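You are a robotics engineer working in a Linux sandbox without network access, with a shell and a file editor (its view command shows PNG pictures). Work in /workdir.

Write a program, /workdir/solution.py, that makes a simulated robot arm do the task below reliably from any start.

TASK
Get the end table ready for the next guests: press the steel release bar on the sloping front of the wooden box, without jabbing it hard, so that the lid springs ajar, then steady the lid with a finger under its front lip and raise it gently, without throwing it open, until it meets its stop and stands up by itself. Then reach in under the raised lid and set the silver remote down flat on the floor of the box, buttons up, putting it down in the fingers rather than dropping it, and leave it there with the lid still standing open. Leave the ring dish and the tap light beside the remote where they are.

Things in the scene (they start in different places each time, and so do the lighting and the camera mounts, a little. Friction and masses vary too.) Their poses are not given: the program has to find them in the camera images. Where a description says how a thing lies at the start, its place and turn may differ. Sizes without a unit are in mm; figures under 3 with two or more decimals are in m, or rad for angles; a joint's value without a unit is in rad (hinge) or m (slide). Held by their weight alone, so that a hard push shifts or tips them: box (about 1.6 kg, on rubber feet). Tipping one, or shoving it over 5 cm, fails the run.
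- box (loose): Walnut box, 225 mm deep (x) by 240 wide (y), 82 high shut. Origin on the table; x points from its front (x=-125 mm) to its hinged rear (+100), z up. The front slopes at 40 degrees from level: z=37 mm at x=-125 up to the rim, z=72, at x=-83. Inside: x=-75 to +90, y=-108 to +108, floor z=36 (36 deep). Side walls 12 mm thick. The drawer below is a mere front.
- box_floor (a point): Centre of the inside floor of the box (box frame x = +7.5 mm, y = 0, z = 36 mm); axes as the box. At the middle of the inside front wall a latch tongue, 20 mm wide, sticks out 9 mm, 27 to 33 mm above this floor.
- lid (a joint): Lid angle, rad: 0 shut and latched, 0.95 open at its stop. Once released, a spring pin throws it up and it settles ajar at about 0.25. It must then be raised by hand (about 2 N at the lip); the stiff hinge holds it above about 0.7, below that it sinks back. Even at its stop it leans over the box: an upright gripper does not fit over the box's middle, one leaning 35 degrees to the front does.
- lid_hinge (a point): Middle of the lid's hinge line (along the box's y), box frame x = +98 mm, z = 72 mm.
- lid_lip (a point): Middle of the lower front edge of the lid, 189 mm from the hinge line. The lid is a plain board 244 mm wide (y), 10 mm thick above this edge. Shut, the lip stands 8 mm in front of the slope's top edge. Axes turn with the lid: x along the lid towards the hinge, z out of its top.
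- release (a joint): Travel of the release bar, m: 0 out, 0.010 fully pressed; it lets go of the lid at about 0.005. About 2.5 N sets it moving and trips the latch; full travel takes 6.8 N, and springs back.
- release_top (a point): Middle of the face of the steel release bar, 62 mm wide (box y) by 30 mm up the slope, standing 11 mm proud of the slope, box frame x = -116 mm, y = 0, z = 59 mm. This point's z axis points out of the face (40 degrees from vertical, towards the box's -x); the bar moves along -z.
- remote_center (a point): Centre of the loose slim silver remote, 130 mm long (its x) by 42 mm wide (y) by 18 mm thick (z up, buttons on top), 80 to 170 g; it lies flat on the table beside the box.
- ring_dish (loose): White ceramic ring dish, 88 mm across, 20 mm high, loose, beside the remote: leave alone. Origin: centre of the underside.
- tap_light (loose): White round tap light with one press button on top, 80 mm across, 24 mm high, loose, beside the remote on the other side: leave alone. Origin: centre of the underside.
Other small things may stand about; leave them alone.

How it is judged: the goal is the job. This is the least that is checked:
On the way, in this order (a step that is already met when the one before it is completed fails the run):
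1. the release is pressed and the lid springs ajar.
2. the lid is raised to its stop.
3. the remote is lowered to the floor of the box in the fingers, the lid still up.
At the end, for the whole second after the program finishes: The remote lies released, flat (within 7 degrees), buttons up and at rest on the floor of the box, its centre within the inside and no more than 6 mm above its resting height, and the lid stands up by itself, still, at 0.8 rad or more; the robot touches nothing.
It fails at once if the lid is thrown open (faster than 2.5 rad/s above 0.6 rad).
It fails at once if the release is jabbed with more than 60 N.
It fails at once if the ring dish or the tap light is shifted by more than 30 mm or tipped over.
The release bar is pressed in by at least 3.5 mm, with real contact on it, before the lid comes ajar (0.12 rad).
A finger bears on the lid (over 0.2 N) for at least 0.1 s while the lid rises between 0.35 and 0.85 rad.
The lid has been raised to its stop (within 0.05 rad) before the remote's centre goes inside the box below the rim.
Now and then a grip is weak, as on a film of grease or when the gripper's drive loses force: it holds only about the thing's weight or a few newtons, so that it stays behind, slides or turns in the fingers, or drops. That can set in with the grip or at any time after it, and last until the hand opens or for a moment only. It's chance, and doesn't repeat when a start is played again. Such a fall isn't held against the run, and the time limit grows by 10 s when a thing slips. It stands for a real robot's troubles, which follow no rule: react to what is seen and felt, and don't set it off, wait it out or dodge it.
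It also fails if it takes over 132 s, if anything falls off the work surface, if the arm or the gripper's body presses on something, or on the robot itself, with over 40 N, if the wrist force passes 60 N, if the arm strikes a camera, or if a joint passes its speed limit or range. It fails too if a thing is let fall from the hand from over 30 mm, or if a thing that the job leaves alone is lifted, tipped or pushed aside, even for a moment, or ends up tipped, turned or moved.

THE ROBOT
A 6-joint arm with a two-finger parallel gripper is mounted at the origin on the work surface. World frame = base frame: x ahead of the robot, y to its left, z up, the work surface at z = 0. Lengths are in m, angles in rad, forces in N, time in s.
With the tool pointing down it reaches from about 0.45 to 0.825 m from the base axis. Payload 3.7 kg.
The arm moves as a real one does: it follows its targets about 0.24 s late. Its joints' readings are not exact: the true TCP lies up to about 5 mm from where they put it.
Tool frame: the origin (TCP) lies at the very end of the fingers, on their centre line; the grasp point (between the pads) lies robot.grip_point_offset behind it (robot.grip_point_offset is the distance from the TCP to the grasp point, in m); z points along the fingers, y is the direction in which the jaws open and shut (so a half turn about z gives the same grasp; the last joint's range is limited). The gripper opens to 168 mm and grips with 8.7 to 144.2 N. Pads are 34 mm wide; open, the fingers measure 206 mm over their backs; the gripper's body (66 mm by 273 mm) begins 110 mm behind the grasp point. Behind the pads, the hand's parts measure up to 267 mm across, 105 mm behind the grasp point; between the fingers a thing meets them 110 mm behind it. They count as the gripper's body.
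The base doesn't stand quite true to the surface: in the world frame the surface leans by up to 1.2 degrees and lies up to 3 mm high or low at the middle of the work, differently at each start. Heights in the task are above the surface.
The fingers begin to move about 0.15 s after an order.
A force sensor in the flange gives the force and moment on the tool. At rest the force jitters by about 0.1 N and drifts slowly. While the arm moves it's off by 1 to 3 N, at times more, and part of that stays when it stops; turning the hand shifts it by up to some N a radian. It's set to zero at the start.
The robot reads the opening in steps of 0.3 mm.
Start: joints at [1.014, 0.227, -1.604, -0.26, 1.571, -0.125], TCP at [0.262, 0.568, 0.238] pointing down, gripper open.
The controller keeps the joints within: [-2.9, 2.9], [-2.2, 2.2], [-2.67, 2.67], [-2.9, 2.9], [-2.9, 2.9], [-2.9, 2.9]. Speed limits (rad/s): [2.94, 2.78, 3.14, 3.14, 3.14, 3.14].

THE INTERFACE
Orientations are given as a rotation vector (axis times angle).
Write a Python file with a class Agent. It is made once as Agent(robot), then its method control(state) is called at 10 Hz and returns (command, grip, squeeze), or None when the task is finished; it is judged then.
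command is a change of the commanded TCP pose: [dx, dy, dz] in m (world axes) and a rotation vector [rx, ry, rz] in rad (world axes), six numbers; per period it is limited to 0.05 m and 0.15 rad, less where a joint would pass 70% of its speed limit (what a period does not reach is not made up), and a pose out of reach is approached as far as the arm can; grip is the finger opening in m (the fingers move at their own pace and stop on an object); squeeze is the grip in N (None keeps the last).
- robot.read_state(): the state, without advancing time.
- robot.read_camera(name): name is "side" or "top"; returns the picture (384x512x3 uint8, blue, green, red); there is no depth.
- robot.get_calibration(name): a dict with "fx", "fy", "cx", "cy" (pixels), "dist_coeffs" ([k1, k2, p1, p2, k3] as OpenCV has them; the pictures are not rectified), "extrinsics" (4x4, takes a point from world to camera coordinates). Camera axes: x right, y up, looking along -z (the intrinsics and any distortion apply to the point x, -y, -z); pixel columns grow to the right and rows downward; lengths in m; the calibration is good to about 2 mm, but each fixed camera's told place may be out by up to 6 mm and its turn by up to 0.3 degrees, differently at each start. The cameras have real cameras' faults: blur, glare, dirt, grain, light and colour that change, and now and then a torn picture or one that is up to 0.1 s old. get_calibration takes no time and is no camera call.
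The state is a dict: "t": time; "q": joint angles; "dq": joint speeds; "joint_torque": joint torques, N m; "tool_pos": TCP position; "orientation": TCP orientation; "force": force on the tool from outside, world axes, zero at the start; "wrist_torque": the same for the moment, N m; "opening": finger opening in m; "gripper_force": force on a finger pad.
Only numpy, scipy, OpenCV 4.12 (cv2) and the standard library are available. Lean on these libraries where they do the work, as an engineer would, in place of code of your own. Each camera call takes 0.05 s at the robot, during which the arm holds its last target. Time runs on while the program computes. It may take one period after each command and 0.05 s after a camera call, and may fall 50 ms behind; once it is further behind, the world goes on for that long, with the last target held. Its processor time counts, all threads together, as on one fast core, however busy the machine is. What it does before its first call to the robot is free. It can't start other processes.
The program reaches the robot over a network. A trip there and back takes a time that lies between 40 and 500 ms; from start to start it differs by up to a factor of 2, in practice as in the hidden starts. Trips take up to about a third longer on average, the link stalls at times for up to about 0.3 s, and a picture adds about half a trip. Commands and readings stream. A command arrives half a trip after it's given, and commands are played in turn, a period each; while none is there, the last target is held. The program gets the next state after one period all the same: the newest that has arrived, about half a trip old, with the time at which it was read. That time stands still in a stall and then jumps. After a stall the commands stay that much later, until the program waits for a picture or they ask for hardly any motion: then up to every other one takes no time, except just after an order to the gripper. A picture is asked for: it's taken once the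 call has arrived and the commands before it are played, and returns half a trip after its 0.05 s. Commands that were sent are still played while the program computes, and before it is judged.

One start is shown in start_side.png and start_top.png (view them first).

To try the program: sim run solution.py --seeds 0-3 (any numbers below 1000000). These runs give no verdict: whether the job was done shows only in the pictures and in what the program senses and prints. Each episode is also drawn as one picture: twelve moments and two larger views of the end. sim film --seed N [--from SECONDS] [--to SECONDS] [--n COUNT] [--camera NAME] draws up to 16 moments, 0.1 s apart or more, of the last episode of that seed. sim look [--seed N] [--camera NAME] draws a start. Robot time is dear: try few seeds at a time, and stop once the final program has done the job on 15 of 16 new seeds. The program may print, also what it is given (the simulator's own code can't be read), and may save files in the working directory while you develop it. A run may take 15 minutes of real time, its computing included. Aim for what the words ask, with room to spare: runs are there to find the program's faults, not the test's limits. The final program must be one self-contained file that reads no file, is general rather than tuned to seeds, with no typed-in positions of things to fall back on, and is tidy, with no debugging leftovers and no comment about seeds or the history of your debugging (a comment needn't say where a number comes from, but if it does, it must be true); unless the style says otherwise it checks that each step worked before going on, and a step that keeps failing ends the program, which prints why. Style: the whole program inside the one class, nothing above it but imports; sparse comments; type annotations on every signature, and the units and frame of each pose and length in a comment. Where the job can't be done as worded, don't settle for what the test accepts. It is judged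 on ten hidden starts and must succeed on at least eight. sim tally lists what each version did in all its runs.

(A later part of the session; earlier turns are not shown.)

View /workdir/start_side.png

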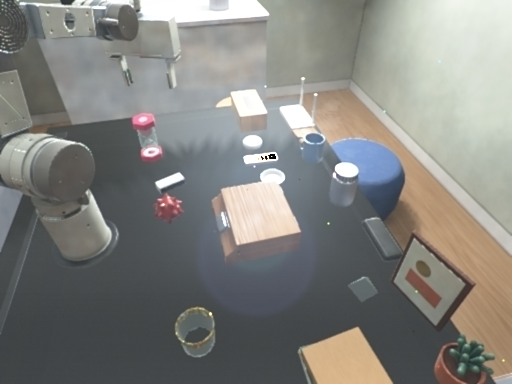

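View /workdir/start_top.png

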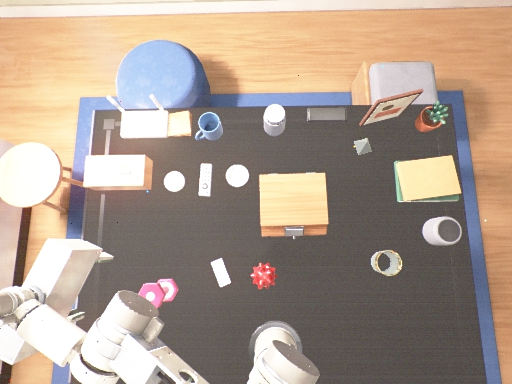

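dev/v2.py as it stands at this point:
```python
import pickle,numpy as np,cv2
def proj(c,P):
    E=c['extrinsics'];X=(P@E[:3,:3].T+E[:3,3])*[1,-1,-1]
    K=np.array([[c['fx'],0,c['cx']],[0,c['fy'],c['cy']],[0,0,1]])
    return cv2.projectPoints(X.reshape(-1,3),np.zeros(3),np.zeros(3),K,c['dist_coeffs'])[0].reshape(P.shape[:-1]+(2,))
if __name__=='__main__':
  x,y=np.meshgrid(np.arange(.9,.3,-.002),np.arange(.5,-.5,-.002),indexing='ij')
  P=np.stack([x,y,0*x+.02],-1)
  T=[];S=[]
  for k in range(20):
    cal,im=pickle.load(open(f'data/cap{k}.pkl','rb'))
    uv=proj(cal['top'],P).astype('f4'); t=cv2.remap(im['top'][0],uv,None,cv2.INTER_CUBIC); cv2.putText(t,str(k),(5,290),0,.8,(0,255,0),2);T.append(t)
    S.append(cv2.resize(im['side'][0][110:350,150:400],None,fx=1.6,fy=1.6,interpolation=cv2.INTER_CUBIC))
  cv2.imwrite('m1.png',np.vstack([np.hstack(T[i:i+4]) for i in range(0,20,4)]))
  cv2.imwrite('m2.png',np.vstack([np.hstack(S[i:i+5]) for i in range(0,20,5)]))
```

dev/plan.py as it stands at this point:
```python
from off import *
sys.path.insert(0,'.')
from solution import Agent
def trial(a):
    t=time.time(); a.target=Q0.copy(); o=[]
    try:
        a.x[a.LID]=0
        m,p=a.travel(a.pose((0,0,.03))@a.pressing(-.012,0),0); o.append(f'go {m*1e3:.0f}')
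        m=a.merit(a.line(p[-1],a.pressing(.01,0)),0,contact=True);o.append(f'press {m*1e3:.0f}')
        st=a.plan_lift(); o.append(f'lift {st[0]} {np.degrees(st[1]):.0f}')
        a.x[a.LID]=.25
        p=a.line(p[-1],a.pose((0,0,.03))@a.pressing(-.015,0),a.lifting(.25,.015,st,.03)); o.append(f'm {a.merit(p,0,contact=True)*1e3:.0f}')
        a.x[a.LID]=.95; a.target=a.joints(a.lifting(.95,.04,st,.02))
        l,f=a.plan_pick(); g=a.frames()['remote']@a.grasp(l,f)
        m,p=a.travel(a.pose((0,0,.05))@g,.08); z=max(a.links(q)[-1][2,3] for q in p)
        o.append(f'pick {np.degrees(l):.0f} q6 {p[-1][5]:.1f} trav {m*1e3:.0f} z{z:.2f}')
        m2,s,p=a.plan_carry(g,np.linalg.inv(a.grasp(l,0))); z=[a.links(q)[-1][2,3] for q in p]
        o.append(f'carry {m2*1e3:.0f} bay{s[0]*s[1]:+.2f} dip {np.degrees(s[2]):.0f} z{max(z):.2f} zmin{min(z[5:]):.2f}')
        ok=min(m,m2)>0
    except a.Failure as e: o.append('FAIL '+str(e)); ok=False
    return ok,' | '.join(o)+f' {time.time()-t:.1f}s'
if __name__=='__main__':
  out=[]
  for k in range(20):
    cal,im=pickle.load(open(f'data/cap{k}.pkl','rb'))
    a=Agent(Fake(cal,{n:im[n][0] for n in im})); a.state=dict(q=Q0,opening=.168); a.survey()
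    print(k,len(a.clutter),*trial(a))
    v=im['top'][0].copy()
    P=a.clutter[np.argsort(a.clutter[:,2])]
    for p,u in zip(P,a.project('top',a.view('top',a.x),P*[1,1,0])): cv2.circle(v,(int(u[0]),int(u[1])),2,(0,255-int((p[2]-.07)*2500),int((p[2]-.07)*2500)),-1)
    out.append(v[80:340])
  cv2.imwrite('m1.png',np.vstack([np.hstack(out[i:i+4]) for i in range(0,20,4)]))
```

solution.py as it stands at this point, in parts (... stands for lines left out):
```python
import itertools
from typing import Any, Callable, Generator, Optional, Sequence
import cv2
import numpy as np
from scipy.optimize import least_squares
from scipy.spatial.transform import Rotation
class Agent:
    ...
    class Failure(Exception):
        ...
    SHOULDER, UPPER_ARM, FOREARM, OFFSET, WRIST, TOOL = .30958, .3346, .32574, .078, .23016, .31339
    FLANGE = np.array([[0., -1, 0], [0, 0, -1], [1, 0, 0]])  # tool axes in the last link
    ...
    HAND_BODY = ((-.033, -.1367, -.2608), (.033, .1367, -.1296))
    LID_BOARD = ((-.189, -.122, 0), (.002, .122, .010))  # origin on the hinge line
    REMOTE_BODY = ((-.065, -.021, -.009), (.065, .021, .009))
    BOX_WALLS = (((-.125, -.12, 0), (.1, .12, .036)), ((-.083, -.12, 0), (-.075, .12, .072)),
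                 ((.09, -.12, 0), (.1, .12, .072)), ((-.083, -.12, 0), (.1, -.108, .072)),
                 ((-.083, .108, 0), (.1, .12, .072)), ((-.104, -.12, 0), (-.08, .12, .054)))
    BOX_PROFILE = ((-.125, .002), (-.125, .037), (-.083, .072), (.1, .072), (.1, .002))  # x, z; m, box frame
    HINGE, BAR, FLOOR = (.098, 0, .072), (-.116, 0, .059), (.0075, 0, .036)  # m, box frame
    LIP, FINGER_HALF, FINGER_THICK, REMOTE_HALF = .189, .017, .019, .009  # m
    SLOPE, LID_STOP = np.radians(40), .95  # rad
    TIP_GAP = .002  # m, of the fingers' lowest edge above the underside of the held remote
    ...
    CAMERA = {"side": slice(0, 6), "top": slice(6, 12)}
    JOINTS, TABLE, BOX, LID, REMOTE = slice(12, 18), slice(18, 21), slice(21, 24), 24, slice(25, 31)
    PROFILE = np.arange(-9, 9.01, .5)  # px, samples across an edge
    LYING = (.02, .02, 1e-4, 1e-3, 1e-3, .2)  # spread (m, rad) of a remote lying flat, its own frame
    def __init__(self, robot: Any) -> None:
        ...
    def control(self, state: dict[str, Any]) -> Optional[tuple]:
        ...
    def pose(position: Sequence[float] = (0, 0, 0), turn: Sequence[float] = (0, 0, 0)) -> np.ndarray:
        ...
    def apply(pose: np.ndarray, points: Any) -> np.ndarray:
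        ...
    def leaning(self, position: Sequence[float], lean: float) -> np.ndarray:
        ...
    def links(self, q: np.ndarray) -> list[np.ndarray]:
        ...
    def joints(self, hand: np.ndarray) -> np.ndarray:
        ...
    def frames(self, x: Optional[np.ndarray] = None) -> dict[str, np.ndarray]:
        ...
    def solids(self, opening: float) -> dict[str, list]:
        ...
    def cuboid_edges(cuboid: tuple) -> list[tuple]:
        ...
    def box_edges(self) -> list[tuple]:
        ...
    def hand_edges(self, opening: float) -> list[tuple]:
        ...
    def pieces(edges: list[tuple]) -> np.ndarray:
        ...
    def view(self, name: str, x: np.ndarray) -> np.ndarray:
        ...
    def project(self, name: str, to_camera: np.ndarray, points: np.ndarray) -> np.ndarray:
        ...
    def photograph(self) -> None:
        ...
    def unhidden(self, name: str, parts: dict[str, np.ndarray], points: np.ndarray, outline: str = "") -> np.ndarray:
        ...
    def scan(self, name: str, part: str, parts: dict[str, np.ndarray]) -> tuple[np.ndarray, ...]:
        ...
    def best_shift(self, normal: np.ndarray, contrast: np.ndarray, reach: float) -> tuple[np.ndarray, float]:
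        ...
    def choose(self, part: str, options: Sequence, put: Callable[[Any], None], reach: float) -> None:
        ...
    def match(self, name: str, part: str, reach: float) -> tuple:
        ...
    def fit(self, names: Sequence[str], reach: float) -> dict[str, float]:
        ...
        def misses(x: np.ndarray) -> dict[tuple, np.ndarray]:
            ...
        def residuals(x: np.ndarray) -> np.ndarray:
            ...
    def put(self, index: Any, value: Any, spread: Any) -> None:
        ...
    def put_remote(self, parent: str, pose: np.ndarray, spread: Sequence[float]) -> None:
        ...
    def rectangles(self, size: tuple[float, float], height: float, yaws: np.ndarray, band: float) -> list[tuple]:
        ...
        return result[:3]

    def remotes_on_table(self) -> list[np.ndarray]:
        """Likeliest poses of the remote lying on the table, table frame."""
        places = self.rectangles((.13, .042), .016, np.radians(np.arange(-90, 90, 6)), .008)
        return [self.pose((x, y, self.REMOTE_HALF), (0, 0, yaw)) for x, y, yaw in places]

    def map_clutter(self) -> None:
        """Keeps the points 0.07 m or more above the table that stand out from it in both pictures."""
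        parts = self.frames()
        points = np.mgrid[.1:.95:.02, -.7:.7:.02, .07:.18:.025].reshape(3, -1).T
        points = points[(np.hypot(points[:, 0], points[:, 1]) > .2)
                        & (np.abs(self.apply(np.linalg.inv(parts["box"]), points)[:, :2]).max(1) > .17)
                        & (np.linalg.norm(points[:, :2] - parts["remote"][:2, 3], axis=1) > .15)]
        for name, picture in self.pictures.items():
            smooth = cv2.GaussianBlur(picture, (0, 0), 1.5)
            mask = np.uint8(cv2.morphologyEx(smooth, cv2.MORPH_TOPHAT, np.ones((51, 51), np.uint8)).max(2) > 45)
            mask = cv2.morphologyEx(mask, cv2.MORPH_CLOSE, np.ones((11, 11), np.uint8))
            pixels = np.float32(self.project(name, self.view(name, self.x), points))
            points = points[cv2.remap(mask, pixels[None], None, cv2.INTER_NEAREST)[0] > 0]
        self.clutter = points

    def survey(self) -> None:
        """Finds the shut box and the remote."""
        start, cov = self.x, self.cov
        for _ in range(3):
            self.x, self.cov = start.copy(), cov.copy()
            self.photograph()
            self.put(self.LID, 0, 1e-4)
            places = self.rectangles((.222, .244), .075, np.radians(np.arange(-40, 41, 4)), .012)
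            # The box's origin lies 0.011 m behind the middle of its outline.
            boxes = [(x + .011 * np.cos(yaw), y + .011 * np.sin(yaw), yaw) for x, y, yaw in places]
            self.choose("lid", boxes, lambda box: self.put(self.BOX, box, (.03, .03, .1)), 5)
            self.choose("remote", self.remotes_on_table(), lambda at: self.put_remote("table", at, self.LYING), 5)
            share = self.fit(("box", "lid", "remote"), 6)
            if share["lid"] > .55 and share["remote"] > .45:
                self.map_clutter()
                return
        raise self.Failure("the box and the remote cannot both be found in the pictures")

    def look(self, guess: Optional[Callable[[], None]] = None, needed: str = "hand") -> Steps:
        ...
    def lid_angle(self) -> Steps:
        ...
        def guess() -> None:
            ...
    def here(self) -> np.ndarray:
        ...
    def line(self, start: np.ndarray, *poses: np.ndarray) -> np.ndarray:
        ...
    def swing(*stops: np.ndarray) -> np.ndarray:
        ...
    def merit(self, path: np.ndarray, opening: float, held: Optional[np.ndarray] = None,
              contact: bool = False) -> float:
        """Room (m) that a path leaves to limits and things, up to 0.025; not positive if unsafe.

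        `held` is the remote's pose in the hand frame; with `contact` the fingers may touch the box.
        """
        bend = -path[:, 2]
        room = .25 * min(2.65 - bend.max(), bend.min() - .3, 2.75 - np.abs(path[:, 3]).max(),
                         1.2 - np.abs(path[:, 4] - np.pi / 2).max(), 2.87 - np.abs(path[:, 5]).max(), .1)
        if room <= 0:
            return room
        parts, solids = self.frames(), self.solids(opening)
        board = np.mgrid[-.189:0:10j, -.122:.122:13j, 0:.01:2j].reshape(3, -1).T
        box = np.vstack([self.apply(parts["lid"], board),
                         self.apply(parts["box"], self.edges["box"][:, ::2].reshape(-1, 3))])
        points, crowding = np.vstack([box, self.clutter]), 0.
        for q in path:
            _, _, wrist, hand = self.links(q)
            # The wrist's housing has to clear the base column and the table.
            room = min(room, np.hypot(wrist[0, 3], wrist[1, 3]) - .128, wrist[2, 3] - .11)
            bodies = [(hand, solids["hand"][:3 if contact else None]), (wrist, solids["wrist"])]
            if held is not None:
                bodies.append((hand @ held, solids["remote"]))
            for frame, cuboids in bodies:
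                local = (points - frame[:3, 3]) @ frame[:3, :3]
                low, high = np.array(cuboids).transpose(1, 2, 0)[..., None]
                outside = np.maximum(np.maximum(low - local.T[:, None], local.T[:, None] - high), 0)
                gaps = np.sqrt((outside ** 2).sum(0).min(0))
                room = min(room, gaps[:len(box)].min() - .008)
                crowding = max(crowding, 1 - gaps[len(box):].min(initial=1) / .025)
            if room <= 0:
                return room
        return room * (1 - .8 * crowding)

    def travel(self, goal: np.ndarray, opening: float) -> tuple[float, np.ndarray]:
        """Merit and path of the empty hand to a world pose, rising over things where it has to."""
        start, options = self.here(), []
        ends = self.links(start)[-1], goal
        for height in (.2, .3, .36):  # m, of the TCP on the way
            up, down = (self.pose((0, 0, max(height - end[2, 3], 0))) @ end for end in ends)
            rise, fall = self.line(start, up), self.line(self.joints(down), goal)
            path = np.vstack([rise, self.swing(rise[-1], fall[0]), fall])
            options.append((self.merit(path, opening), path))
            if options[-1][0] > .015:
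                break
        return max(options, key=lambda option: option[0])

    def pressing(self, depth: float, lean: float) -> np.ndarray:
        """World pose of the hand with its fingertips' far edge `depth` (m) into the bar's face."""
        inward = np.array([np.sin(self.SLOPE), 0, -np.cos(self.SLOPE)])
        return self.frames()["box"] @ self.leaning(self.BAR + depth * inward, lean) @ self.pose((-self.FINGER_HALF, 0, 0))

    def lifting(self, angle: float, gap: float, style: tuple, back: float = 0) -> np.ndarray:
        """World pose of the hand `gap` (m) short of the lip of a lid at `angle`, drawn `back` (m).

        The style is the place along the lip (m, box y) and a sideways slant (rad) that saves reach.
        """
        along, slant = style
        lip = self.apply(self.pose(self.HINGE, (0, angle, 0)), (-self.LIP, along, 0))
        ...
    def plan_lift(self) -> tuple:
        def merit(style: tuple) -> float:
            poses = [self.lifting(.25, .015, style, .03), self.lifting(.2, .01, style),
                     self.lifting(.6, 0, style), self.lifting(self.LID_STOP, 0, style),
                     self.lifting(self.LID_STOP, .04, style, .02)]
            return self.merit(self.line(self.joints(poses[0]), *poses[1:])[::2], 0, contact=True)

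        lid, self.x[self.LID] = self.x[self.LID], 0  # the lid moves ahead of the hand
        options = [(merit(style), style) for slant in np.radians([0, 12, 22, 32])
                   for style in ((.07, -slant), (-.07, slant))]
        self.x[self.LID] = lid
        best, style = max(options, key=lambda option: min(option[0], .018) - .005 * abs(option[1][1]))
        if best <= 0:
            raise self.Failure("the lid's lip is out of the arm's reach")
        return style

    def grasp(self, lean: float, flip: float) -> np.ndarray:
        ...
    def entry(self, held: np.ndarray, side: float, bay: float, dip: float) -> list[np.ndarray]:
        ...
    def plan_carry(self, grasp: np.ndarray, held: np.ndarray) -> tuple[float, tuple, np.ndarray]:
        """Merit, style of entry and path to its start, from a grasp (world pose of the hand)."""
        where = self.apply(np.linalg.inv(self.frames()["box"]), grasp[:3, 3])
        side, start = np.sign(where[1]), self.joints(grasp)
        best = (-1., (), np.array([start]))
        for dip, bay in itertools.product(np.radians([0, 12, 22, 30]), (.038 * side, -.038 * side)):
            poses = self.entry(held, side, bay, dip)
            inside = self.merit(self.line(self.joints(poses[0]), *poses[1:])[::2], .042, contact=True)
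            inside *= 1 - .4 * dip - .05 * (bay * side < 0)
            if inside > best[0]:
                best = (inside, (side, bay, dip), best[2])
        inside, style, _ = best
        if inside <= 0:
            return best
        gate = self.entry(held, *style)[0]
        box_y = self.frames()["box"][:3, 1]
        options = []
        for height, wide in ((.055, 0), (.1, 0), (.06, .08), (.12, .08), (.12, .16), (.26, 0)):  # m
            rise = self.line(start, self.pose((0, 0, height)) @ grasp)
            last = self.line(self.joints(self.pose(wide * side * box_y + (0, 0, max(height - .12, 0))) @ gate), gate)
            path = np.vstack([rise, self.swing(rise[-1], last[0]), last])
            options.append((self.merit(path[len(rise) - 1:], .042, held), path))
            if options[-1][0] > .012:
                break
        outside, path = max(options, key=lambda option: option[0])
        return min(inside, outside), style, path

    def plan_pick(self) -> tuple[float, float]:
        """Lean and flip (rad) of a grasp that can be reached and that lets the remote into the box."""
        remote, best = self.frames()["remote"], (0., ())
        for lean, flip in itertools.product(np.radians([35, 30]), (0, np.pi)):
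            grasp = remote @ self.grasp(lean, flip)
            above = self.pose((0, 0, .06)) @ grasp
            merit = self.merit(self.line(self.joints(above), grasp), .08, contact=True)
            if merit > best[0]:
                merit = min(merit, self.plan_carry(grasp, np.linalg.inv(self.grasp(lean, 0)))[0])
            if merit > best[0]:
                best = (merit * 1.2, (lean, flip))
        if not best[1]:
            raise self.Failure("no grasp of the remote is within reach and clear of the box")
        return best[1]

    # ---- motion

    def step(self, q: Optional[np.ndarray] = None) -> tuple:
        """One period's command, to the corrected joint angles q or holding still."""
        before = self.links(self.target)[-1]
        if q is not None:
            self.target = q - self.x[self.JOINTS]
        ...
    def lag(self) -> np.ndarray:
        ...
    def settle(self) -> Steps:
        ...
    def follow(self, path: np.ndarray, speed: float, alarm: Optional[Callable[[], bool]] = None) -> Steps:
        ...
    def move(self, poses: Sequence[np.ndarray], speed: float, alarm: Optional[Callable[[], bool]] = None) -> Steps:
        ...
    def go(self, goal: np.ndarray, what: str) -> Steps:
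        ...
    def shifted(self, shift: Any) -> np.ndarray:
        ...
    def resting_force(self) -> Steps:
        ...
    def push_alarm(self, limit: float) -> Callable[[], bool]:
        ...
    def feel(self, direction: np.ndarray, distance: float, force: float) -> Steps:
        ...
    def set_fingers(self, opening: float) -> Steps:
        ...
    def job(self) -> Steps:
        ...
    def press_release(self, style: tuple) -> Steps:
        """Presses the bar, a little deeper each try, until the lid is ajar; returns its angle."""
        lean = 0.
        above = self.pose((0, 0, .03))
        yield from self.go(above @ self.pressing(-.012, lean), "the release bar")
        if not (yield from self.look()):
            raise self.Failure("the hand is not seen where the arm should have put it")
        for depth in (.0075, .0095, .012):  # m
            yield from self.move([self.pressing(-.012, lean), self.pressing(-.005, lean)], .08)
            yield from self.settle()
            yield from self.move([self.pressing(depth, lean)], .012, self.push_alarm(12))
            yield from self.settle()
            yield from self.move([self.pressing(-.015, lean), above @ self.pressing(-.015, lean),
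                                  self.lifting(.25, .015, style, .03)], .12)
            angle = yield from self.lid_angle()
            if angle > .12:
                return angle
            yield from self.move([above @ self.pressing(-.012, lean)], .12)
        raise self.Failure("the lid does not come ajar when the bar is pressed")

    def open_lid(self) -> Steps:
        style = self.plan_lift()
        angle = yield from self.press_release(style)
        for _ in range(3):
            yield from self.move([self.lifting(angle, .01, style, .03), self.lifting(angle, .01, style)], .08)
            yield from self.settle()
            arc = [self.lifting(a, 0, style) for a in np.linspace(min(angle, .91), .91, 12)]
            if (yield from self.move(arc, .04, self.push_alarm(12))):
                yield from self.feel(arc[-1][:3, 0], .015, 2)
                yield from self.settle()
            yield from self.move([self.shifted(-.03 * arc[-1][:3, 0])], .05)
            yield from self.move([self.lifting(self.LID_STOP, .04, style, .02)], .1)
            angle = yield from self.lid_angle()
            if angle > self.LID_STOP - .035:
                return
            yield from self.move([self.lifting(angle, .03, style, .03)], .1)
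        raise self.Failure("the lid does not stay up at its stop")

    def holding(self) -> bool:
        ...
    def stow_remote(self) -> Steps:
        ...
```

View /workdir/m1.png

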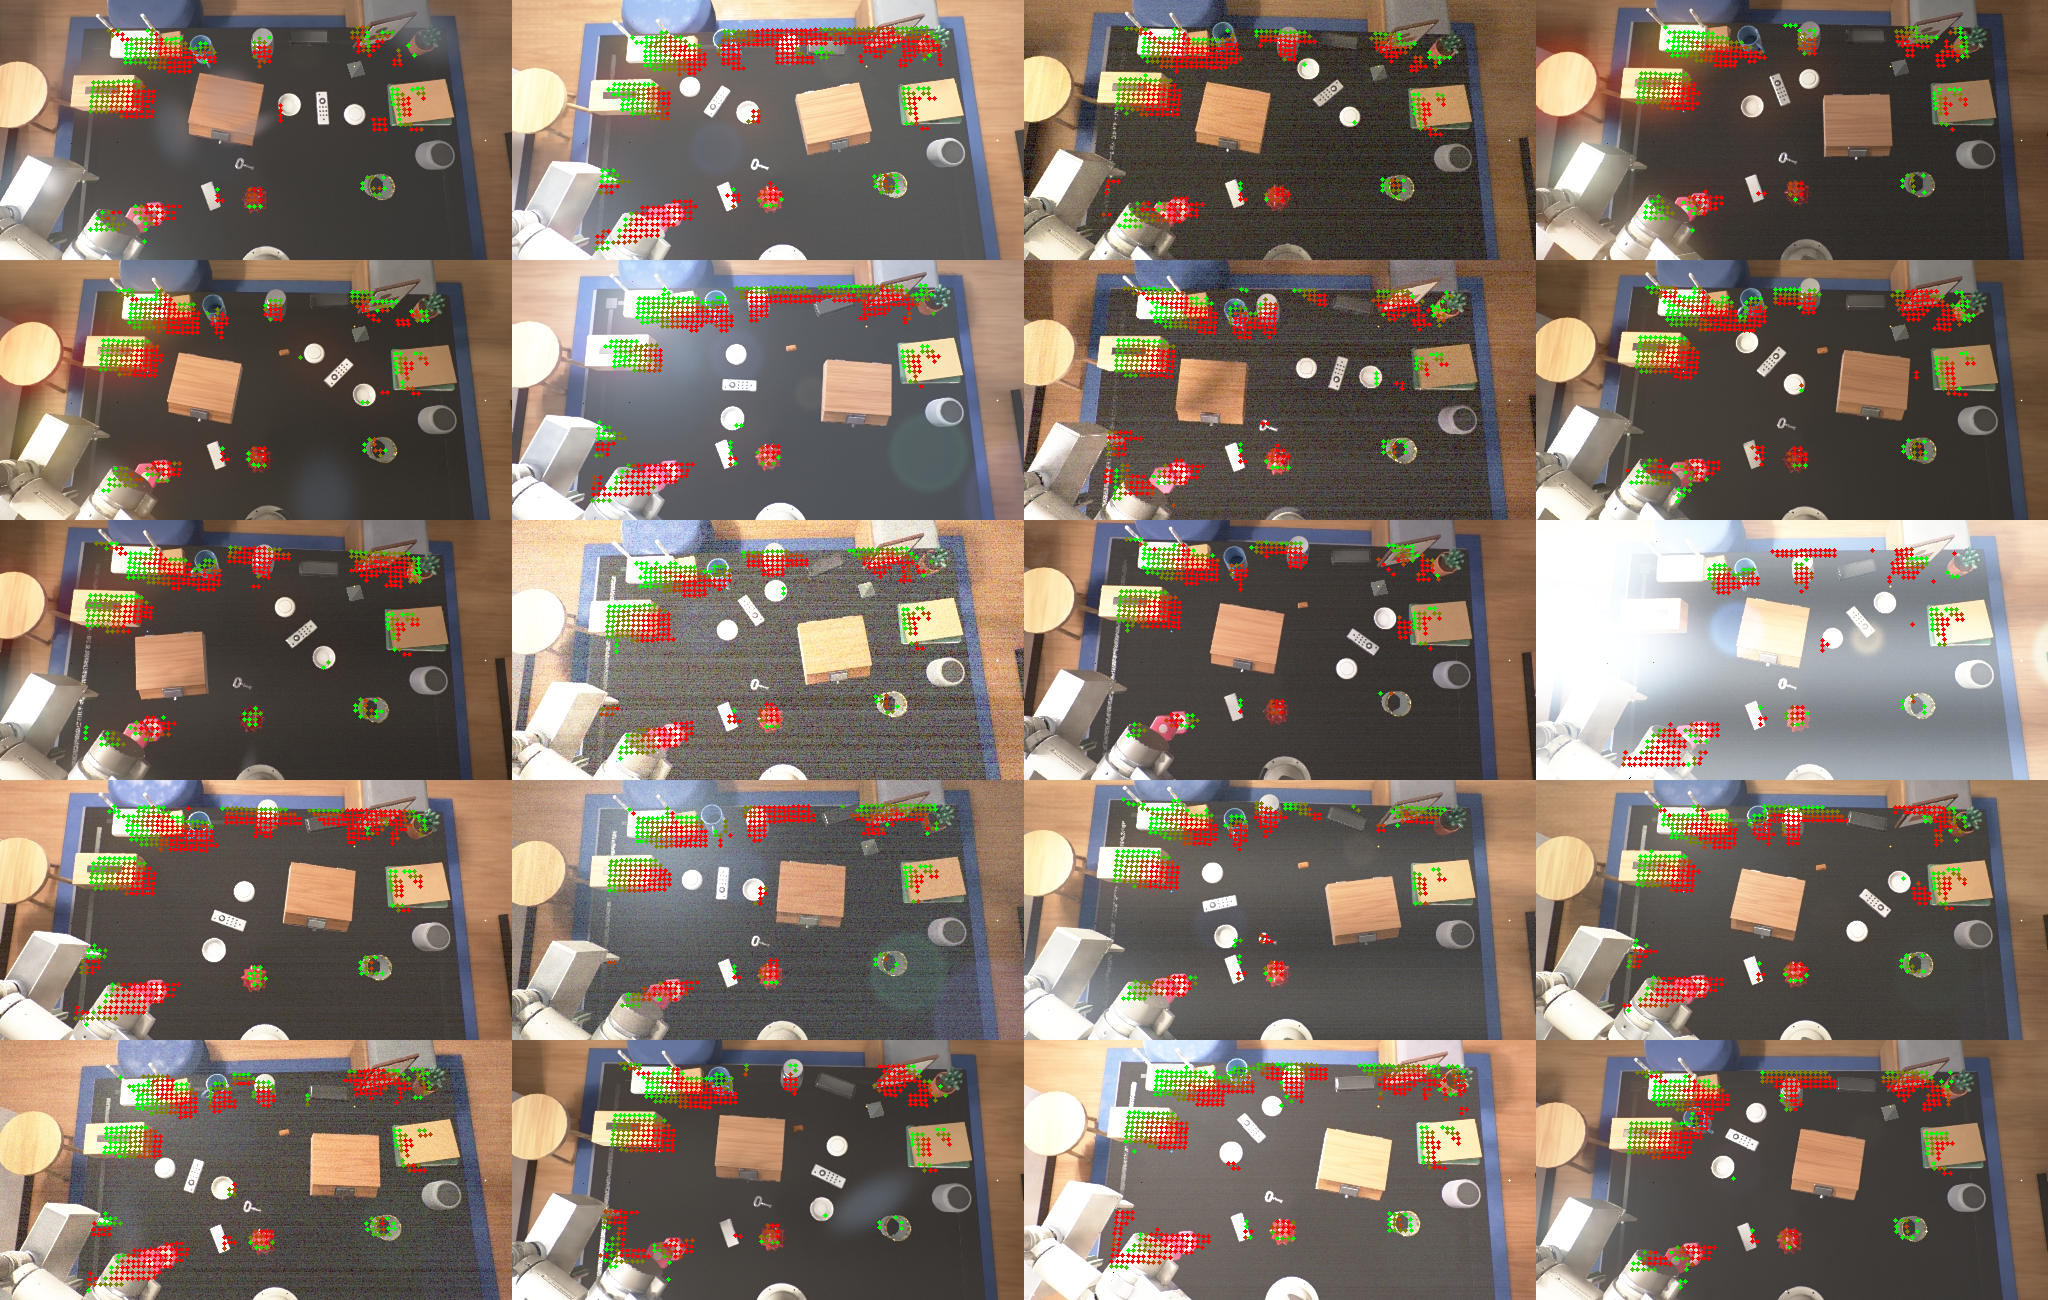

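```bash
cd /workdir; cat > dev/ed.py <<'E'
import re
def method(name,new,path='/workdir/solution.py'):
    s=open(path).read()
    m=re.search(r'^(    @staticmethod\n)?    def '+name+r'\(.*?(?=^    def |^    @|^    # ----|\Z)',s,re.S|re.M)
    s=s[:m.start()]+(new.strip('\n')+'\n\n' if new else '')+s[m.end():]
    open(path,'w').write(s.rstrip('\n')+'\n')
def sub(a,b,path='/workdir/solution.py'):
    s=open(path).read(); assert s.count(a)==1,(s.count(a),a); open(path,'w').write(s.replace(a,b))
E
cd dev; python3 - <<'E'
from ed import *
method('map_clutter','''
    def map_clutter(self) -> None:
        """Keeps the world points in columns that stand out from the table in both pictures."""
        parts = self.frames()
        columns = np.mgrid[.1:.95:.015, -.7:.7:.015, .02:.19:.02].reshape(3, -1, 9).transpose(1, 2, 0)
        feet = columns[:, 0]
        columns = columns[(np.hypot(feet[:, 0], feet[:, 1]) > .2)
                          & (np.abs(self.apply(np.linalg.inv(parts["box"]), feet)[:, :2]).max(1) > .15)]
        filled = np.ones(columns.shape[:2], bool)
        for name, picture in self.pictures.items():
            smooth = cv2.GaussianBlur(picture, (0, 0), 1.5)
            mask = np.uint8(cv2.morphologyEx(smooth, cv2.MORPH_TOPHAT, np.ones((51, 51), np.uint8)).max(2) > 35)
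            mask = cv2.morphologyEx(mask, cv2.MORPH_CLOSE, np.ones((9, 9), np.uint8))
            pixels = np.float32(self.project(name, self.view(name, self.x), columns))
            filled &= cv2.remap(mask, pixels, None, cv2.INTER_NEAREST) > 0
        self.clutter = columns[:, 2:][np.logical_and.accumulate(filled, axis=1)[:, 2:]]
''')
sub("wrist[2, 3] - .11)","wrist[2, 3] - .13)")
sub("return room * (1 - .8 * crowding)","return min(room, self.ROOM) * (1 - .7 * crowding)")
sub("up to 0.025; not","up to ROOM; not")
sub("    TIP_GAP =","    ROOM = .014  # m, of planned clearance that counts as ample\n    TIP_GAP =")
method('travel','''
    def travel(self, goal: np.ndarray, opening: float) -> tuple[float, np.ndarray]:
        """Merit and path of the empty hand to a world pose, rising over things where it has to."""
        start, options = self.here(), []
        ends = self.links(start)[-1], goal
        for height in (.15, .22, .3, .36):  # m, least height of the TCP on the way
            if np.linalg.norm(ends[0][:3, 3] - goal[:3, 3]) < .15:
                height -= .15
            up, down = (self.pose((0, 0, max(height - end[2, 3], 0))) @ end for end in ends)
            rise, fall = self.line(start, up), self.line(self.joints(down), goal)
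            path = np.vstack([rise, self.swing(rise[-1], fall[0]), fall])
            options.append((self.merit(path, opening), path))
            if options[-1][0] >= self.ROOM:
                break
        return max(options, key=lambda option: option[0] - 2e-5 * len(option[1]))

    def stand_off(self, along: float) -> np.ndarray:
        """World pose of the upright hand in front of the lid's sweep, at `along` (m, box y)."""
        return self.frames()["box"] @ self.leaning((-.13, along, .2), 0)
''')
sub("min(option[0], .018) - .005 * abs(option[1][1])","option[0] - .005 * abs(option[1][1])")
sub("if options[-1][0] > .012:","if options[-1][0] > .6 * self.ROOM:")
sub("inside *= 1 - .4 * dip - .05 * (bay * side < 0)","inside *= 1 - .3 * dip - .02 * (bay * side < 0)")
method('plan_pick','''
    def plan_pick(self) -> tuple[float, float]:
        """Lean and flip (rad) of a grasp that can be reached and that lets the remote into the box."""
        remote, best = self.frames()["remote"], (0., ())
        for lean, flip in itertools.product(np.radians([35, 30]), (0, np.pi)):
            grasp = remote @ self.grasp(lean, flip)
            descent = self.line(self.joints(self.pose((0, 0, .06)) @ grasp), grasp)
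            ease = 1 - .05 * descent[-1, 5] ** 2 - (np.radians(35) - lean)
            merit = ease * self.merit(descent, .08, contact=True)
            if merit > best[0]:
                merit = min(merit, ease * self.plan_carry(grasp, np.linalg.inv(self.grasp(lean, 0)))[0])
            if merit > best[0]:
                best = (merit, (lean, flip))
        if not best[1]:
            raise self.Failure("no grasp of the remote is within reach and clear of the box")
        return best[1]
''')
sub('''            yield from self.move([self.pressing(-.015, lean), above @ self.pressing(-.015, lean),
                                  self.lifting(.25, .015, style, .03)], .12)
''','''            yield from self.move([self.pressing(-.015, lean), above @ self.pressing(-.015, lean)], .12)
''')
sub('''                return angle
            yield from self.move([above @ self.pressing(-.012, lean)], .12)
''','''                return angle
''')
sub('''            yield from self.move([self.lifting(angle, .01, style, .03), self.lifting(angle, .01, style)], .08)
''','''            yield from self.go(self.lifting(angle, .02, style, .03), "the lid's lip")
            yield from self.move([self.lifting(angle, .01, style)], .08)
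''')
sub('''            yield from self.move([self.shifted(-.03 * arc[-1][:3, 0])], .05)
            yield from self.move([self.lifting(self.LID_STOP, .04, style, .02)], .1)
''','''            yield from self.move([self.shifted(-.035 * arc[-1][:3, 0])], .08)
            yield from self.follow(self.swing(self.here(), self.joints(self.stand_off(style[0]))), .3)
''')
sub('''            yield from self.move([self.lifting(angle, .03, style, .03)], .1)
''','')
sub('''self.lifting(.25, .015, style, .03), self.lifting(.2''','''self.lifting(.25, .02, style, .03), self.lifting(.2''')
sub("self.lifting(self.LID_STOP, .04, style, .02)]","self.lifting(self.LID_STOP, .035, style)]")
sub("p=a.line(p[-1],a.pose((0,0,.03))@a.pressing(-.015,0),a.lifting(.25,.015,st,.03)); o.append(f'm {a.merit(p,0,contact=True)*1e3:.0f}')","a.target=p[-1]; m,p=a.travel(a.lifting(.25,.02,st,.03),0); o.append(f'm {m*1e3:.0f} {len(p)}')",'plan.py')
sub("a.target=a.joints(a.lifting(.95,.04,st,.02))","a.target=a.joints(a.stand_off(st[0])); o.append(f'off {a.merit(a.swing(a.joints(a.lifting(.95,.035,st)),a.target),0)*1e3:.0f}')",'plan.py')
E
cd ..; OMP_NUM_THREADS=1 python3 dev/plan.py
```

View /workdir/m1.png

```text
0 1787 True go 14 | press 14 | lift 0.07 -0 | m 14 28 | off 14 | pick 35 q6 -0.6 trav 14 z0.30 | carry 4 bay+0.04 dip 0 z0.27 zmin0.10 1.0s
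1 2437 True go 14 | press 14 | lift -0.07 0 | m 14 14 | off 14 | pick 35 q6 1.0 trav 7 z0.30 | carry 12 bay+0.04 dip 22 z0.27 zmin0.10 0.7s
2 2299 True go 14 | press 14 | lift 0.07 -0 | m 14 27 | off 14 | pick 35 q6 0.6 trav 11 z0.30 | carry 4 bay+0.04 dip 22 z0.14 zmin0.10 0.7s
3 1038 True go 14 | press 14 | lift -0.07 22 | m 13 14 | off 14 | pick 30 q6 -0.4 trav 11 z0.30 | carry 8 bay+0.04 dip 12 z0.27 zmin0.10 0.6s
4 1508 True go 14 | press 14 | lift 0.07 -0 | m 14 26 | off 14 | pick 35 q6 0.3 trav 11 z0.30 | carry 7 bay-0.04 dip 22 z0.28 zmin0.11 0.6s
5 1868 True go 14 | press 14 | lift -0.07 12 | m 13 13 | off 14 | pick 35 q6 2.1 trav 13 z0.30 | carry 12 bay+0.04 dip 22 z0.27 zmin0.11 1.1s
6 2330 True go 14 | press 14 | lift 0.07 -0 | m 14 26 | off 14 | pick 30 q6 -0.1 trav 12 z0.30 | carry 8 bay-0.04 dip 12 z0.27 zmin0.11 0.6s
7 2167 True go 14 | press 14 | lift -0.07 12 | m 13 13 | off 14 | pick 35 q6 0.9 trav 5 z0.30 | carry 11 bay+0.04 dip 0 z0.27 zmin0.10 0.6s
8 1833 True go 14 | press 14 | lift 0.07 -0 | m 11 28 | off 14 | pick 30 q6 0.6 trav 11 z0.30 | carry 7 bay+0.04 dip 22 z0.13 zmin0.11 0.8s
9 1605 True go 14 | press 14 | lift -0.07 12 | m 13 13 | off 14 | pick 35 q6 -0.6 trav 7 z0.30 | carry 10 bay+0.04 dip 22 z0.14 zmin0.11 0.5s
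10 1014 True go 14 | press 14 | lift 0.07 -12 | m 13 15 | off 14 | pick 35 q6 1.9 trav 14 z0.30 | carry 12 bay+0.04 dip 22 z0.27 zmin0.11 0.9s
11 982 True go 14 | press 14 | lift 0.07 -0 | m 14 29 | off 14 | pick 35 q6 -1.3 trav 6 z0.30 | carry 4 bay+0.04 dip 0 z0.27 zmin0.10 0.9s
12 2204 True go 14 | press 14 | lift -0.07 22 | m 13 14 | off 14 | pick 35 q6 2.4 trav 13 z0.20 | carry 10 bay+0.04 dip 0 z0.27 zmin0.10 1.3s
13 1630 True go 14 | press 14 | lift -0.07 32 | m 12 16 | off 14 | pick 35 q6 0.3 trav 4 z0.30 | carry 4 bay-0.04 dip 12 z0.12 zmin0.10 0.4s
14 1248 True go 14 | press 14 | lift -0.07 0 | m 14 12 | off 14 | pick 35 q6 2.0 trav 12 z0.30 | carry 12 bay+0.04 dip 30 z0.13 zmin0.11 0.6s
15 2257 True go 14 | press 14 | lift 0.07 -12 | m 13 14 | off 14 | pick 35 q6 -1.8 trav 14 z0.30 | carry 4 bay+0.04 dip 30 z0.13 zmin0.09 0.8s
16 2372 True go 14 | press 14 | lift -0.07 0 | m 14 16 | off 14 | pick 35 q6 0.8 trav 9 z0.30 | carry 8 bay+0.04 dip 0 z0.27 zmin0.10 0.6s
17 2162 True go 14 | press 14 | lift 0.07 -12 | m 13 26 | off 14 | pick 35 q6 -2.0 trav 14 z0.20 | carry 4 bay+0.04 dip 0 z0.27 zmin0.10 1.0s
18 1800 True go 14 | press 14 | lift -0.07 22 | m 13 24 | off 14 | pick 30 q6 -0.7 trav 12 z0.30 | carry 9 bay-0.04 dip 0 z0.27 zmin0.10 0.8s
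19 1611 True go 14 | press 14 | lift -0.07 32 | m 6 17 | off 14 | pick 30 q6 -1.0 trav 12 z0.30 | carry 5 bay-0.04 dip 0 z0.27 zmin0.10 1.1s
```

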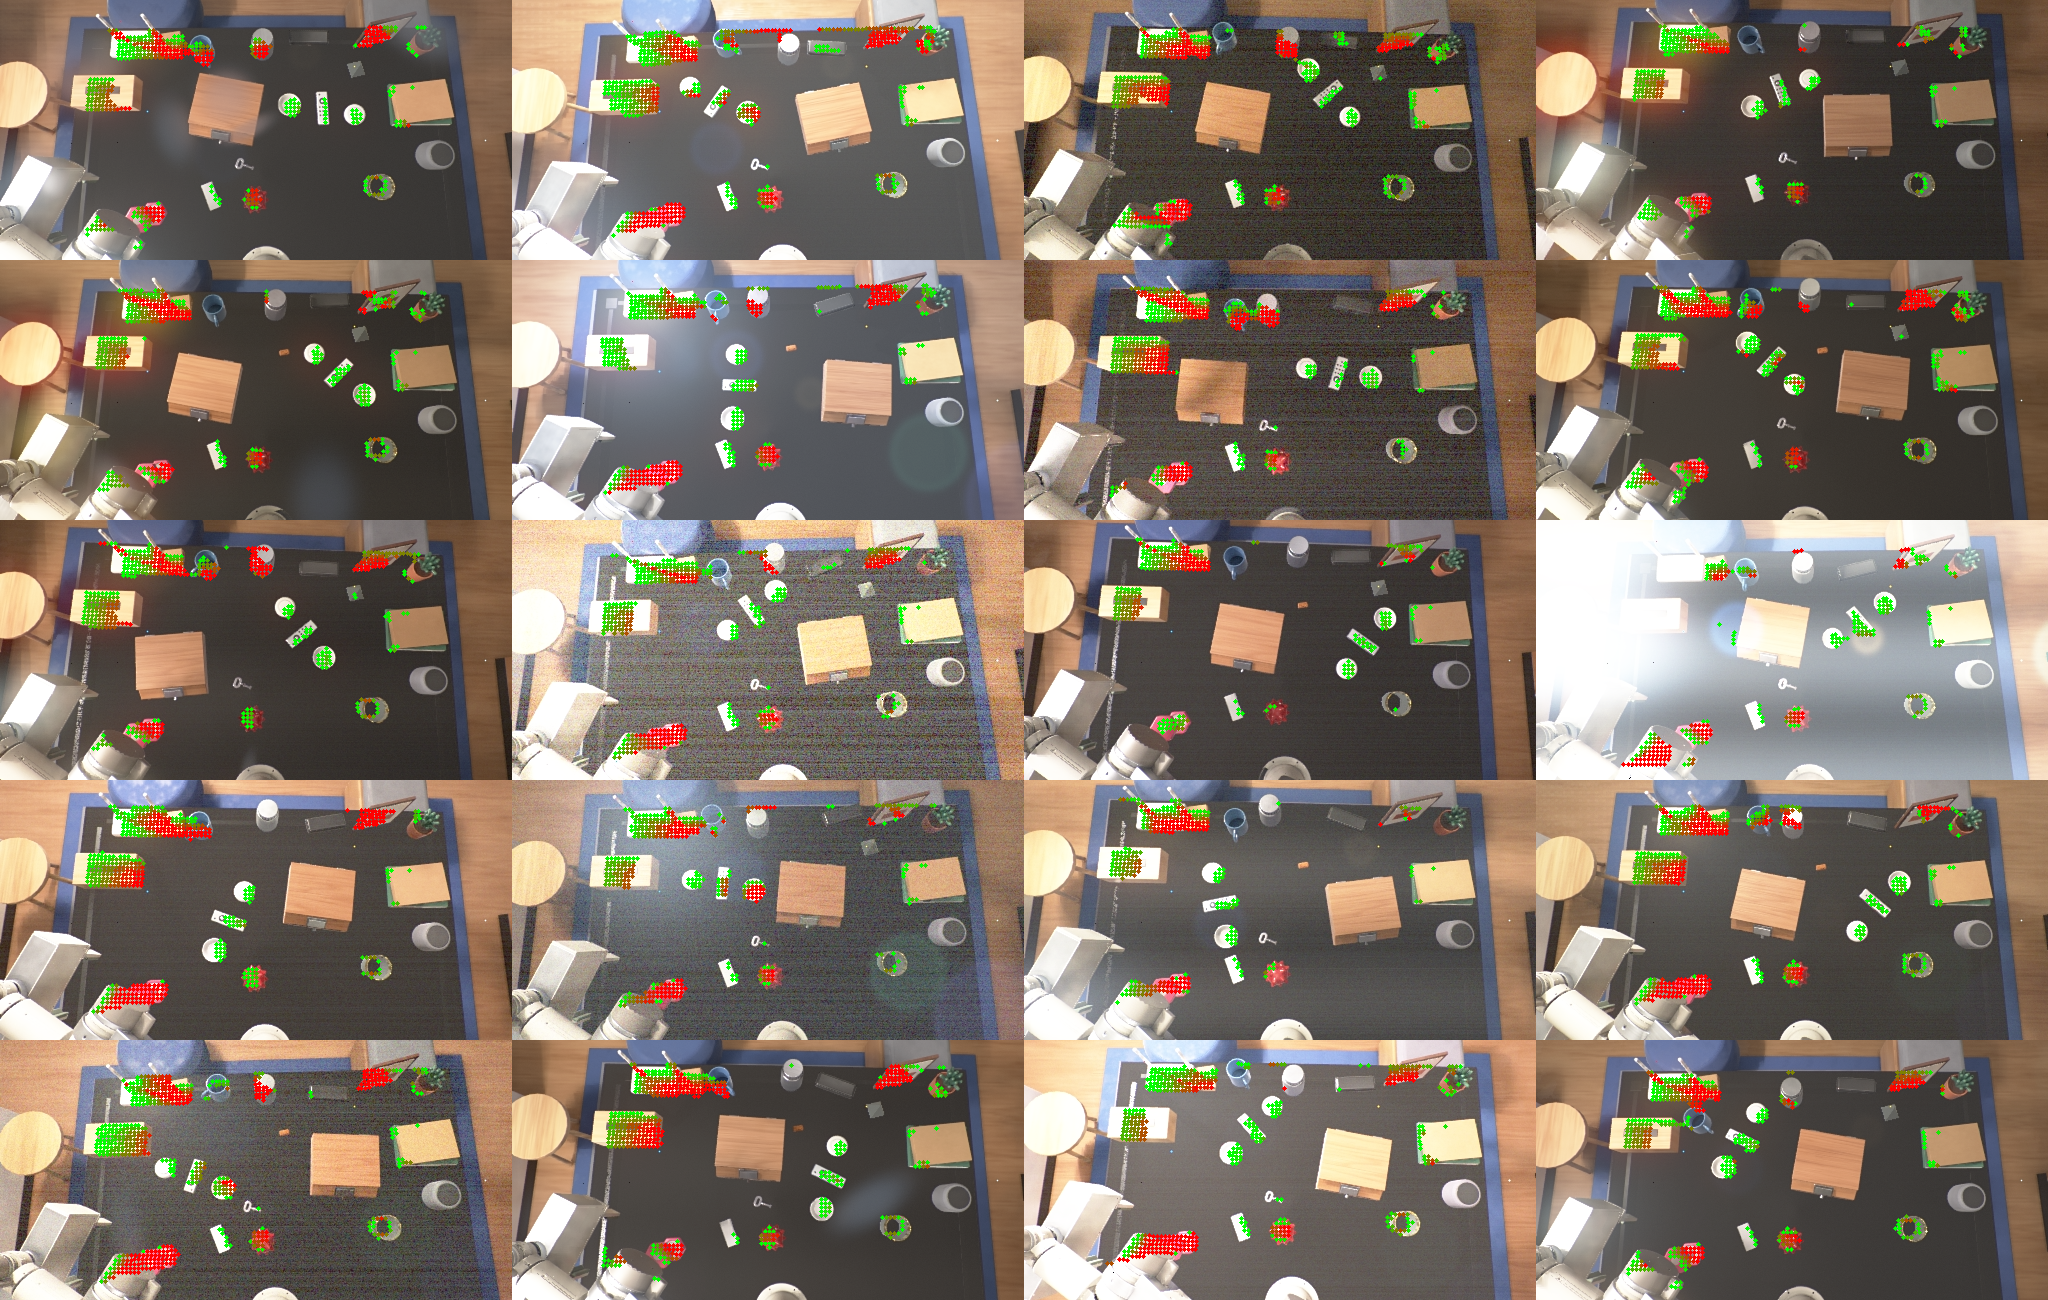

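```bash
cd /workdir; cat > dev/tri.py <<'E'
from v2 import *
from scipy.optimize import least_squares
cal,im=pickle.load(open('data/cap0.pkl','rb'))
for n,s,t in[('mug',(303,141),(202,128)),('jar',(333,167),(262,118)),('hourglass',(136,119),(138,298)),('tissue',(240,103),(105,168)),('ball',(158,209),(255,279)),('glass',(183,321),(381,267))]:
    r=least_squares(lambda p:np.r_[proj(cal['side'],p)-s,proj(cal['top'],p)-t],[.5,0,.1]); print(n,r.x.round(3),round(r.cost,1))
E
python3 dev/tri.py
```

```text
mug [0.822 0.234 0.097] 0.4
jar [0.842 0.01  0.131] 0.9
hourglass [0.223 0.404 0.179] 0.9
tissue [0.662 0.583 0.11 ] 6.4
ball [0.267 0.039 0.044] 1.4
glass [ 0.311 -0.398  0.09 ] 0.0
```

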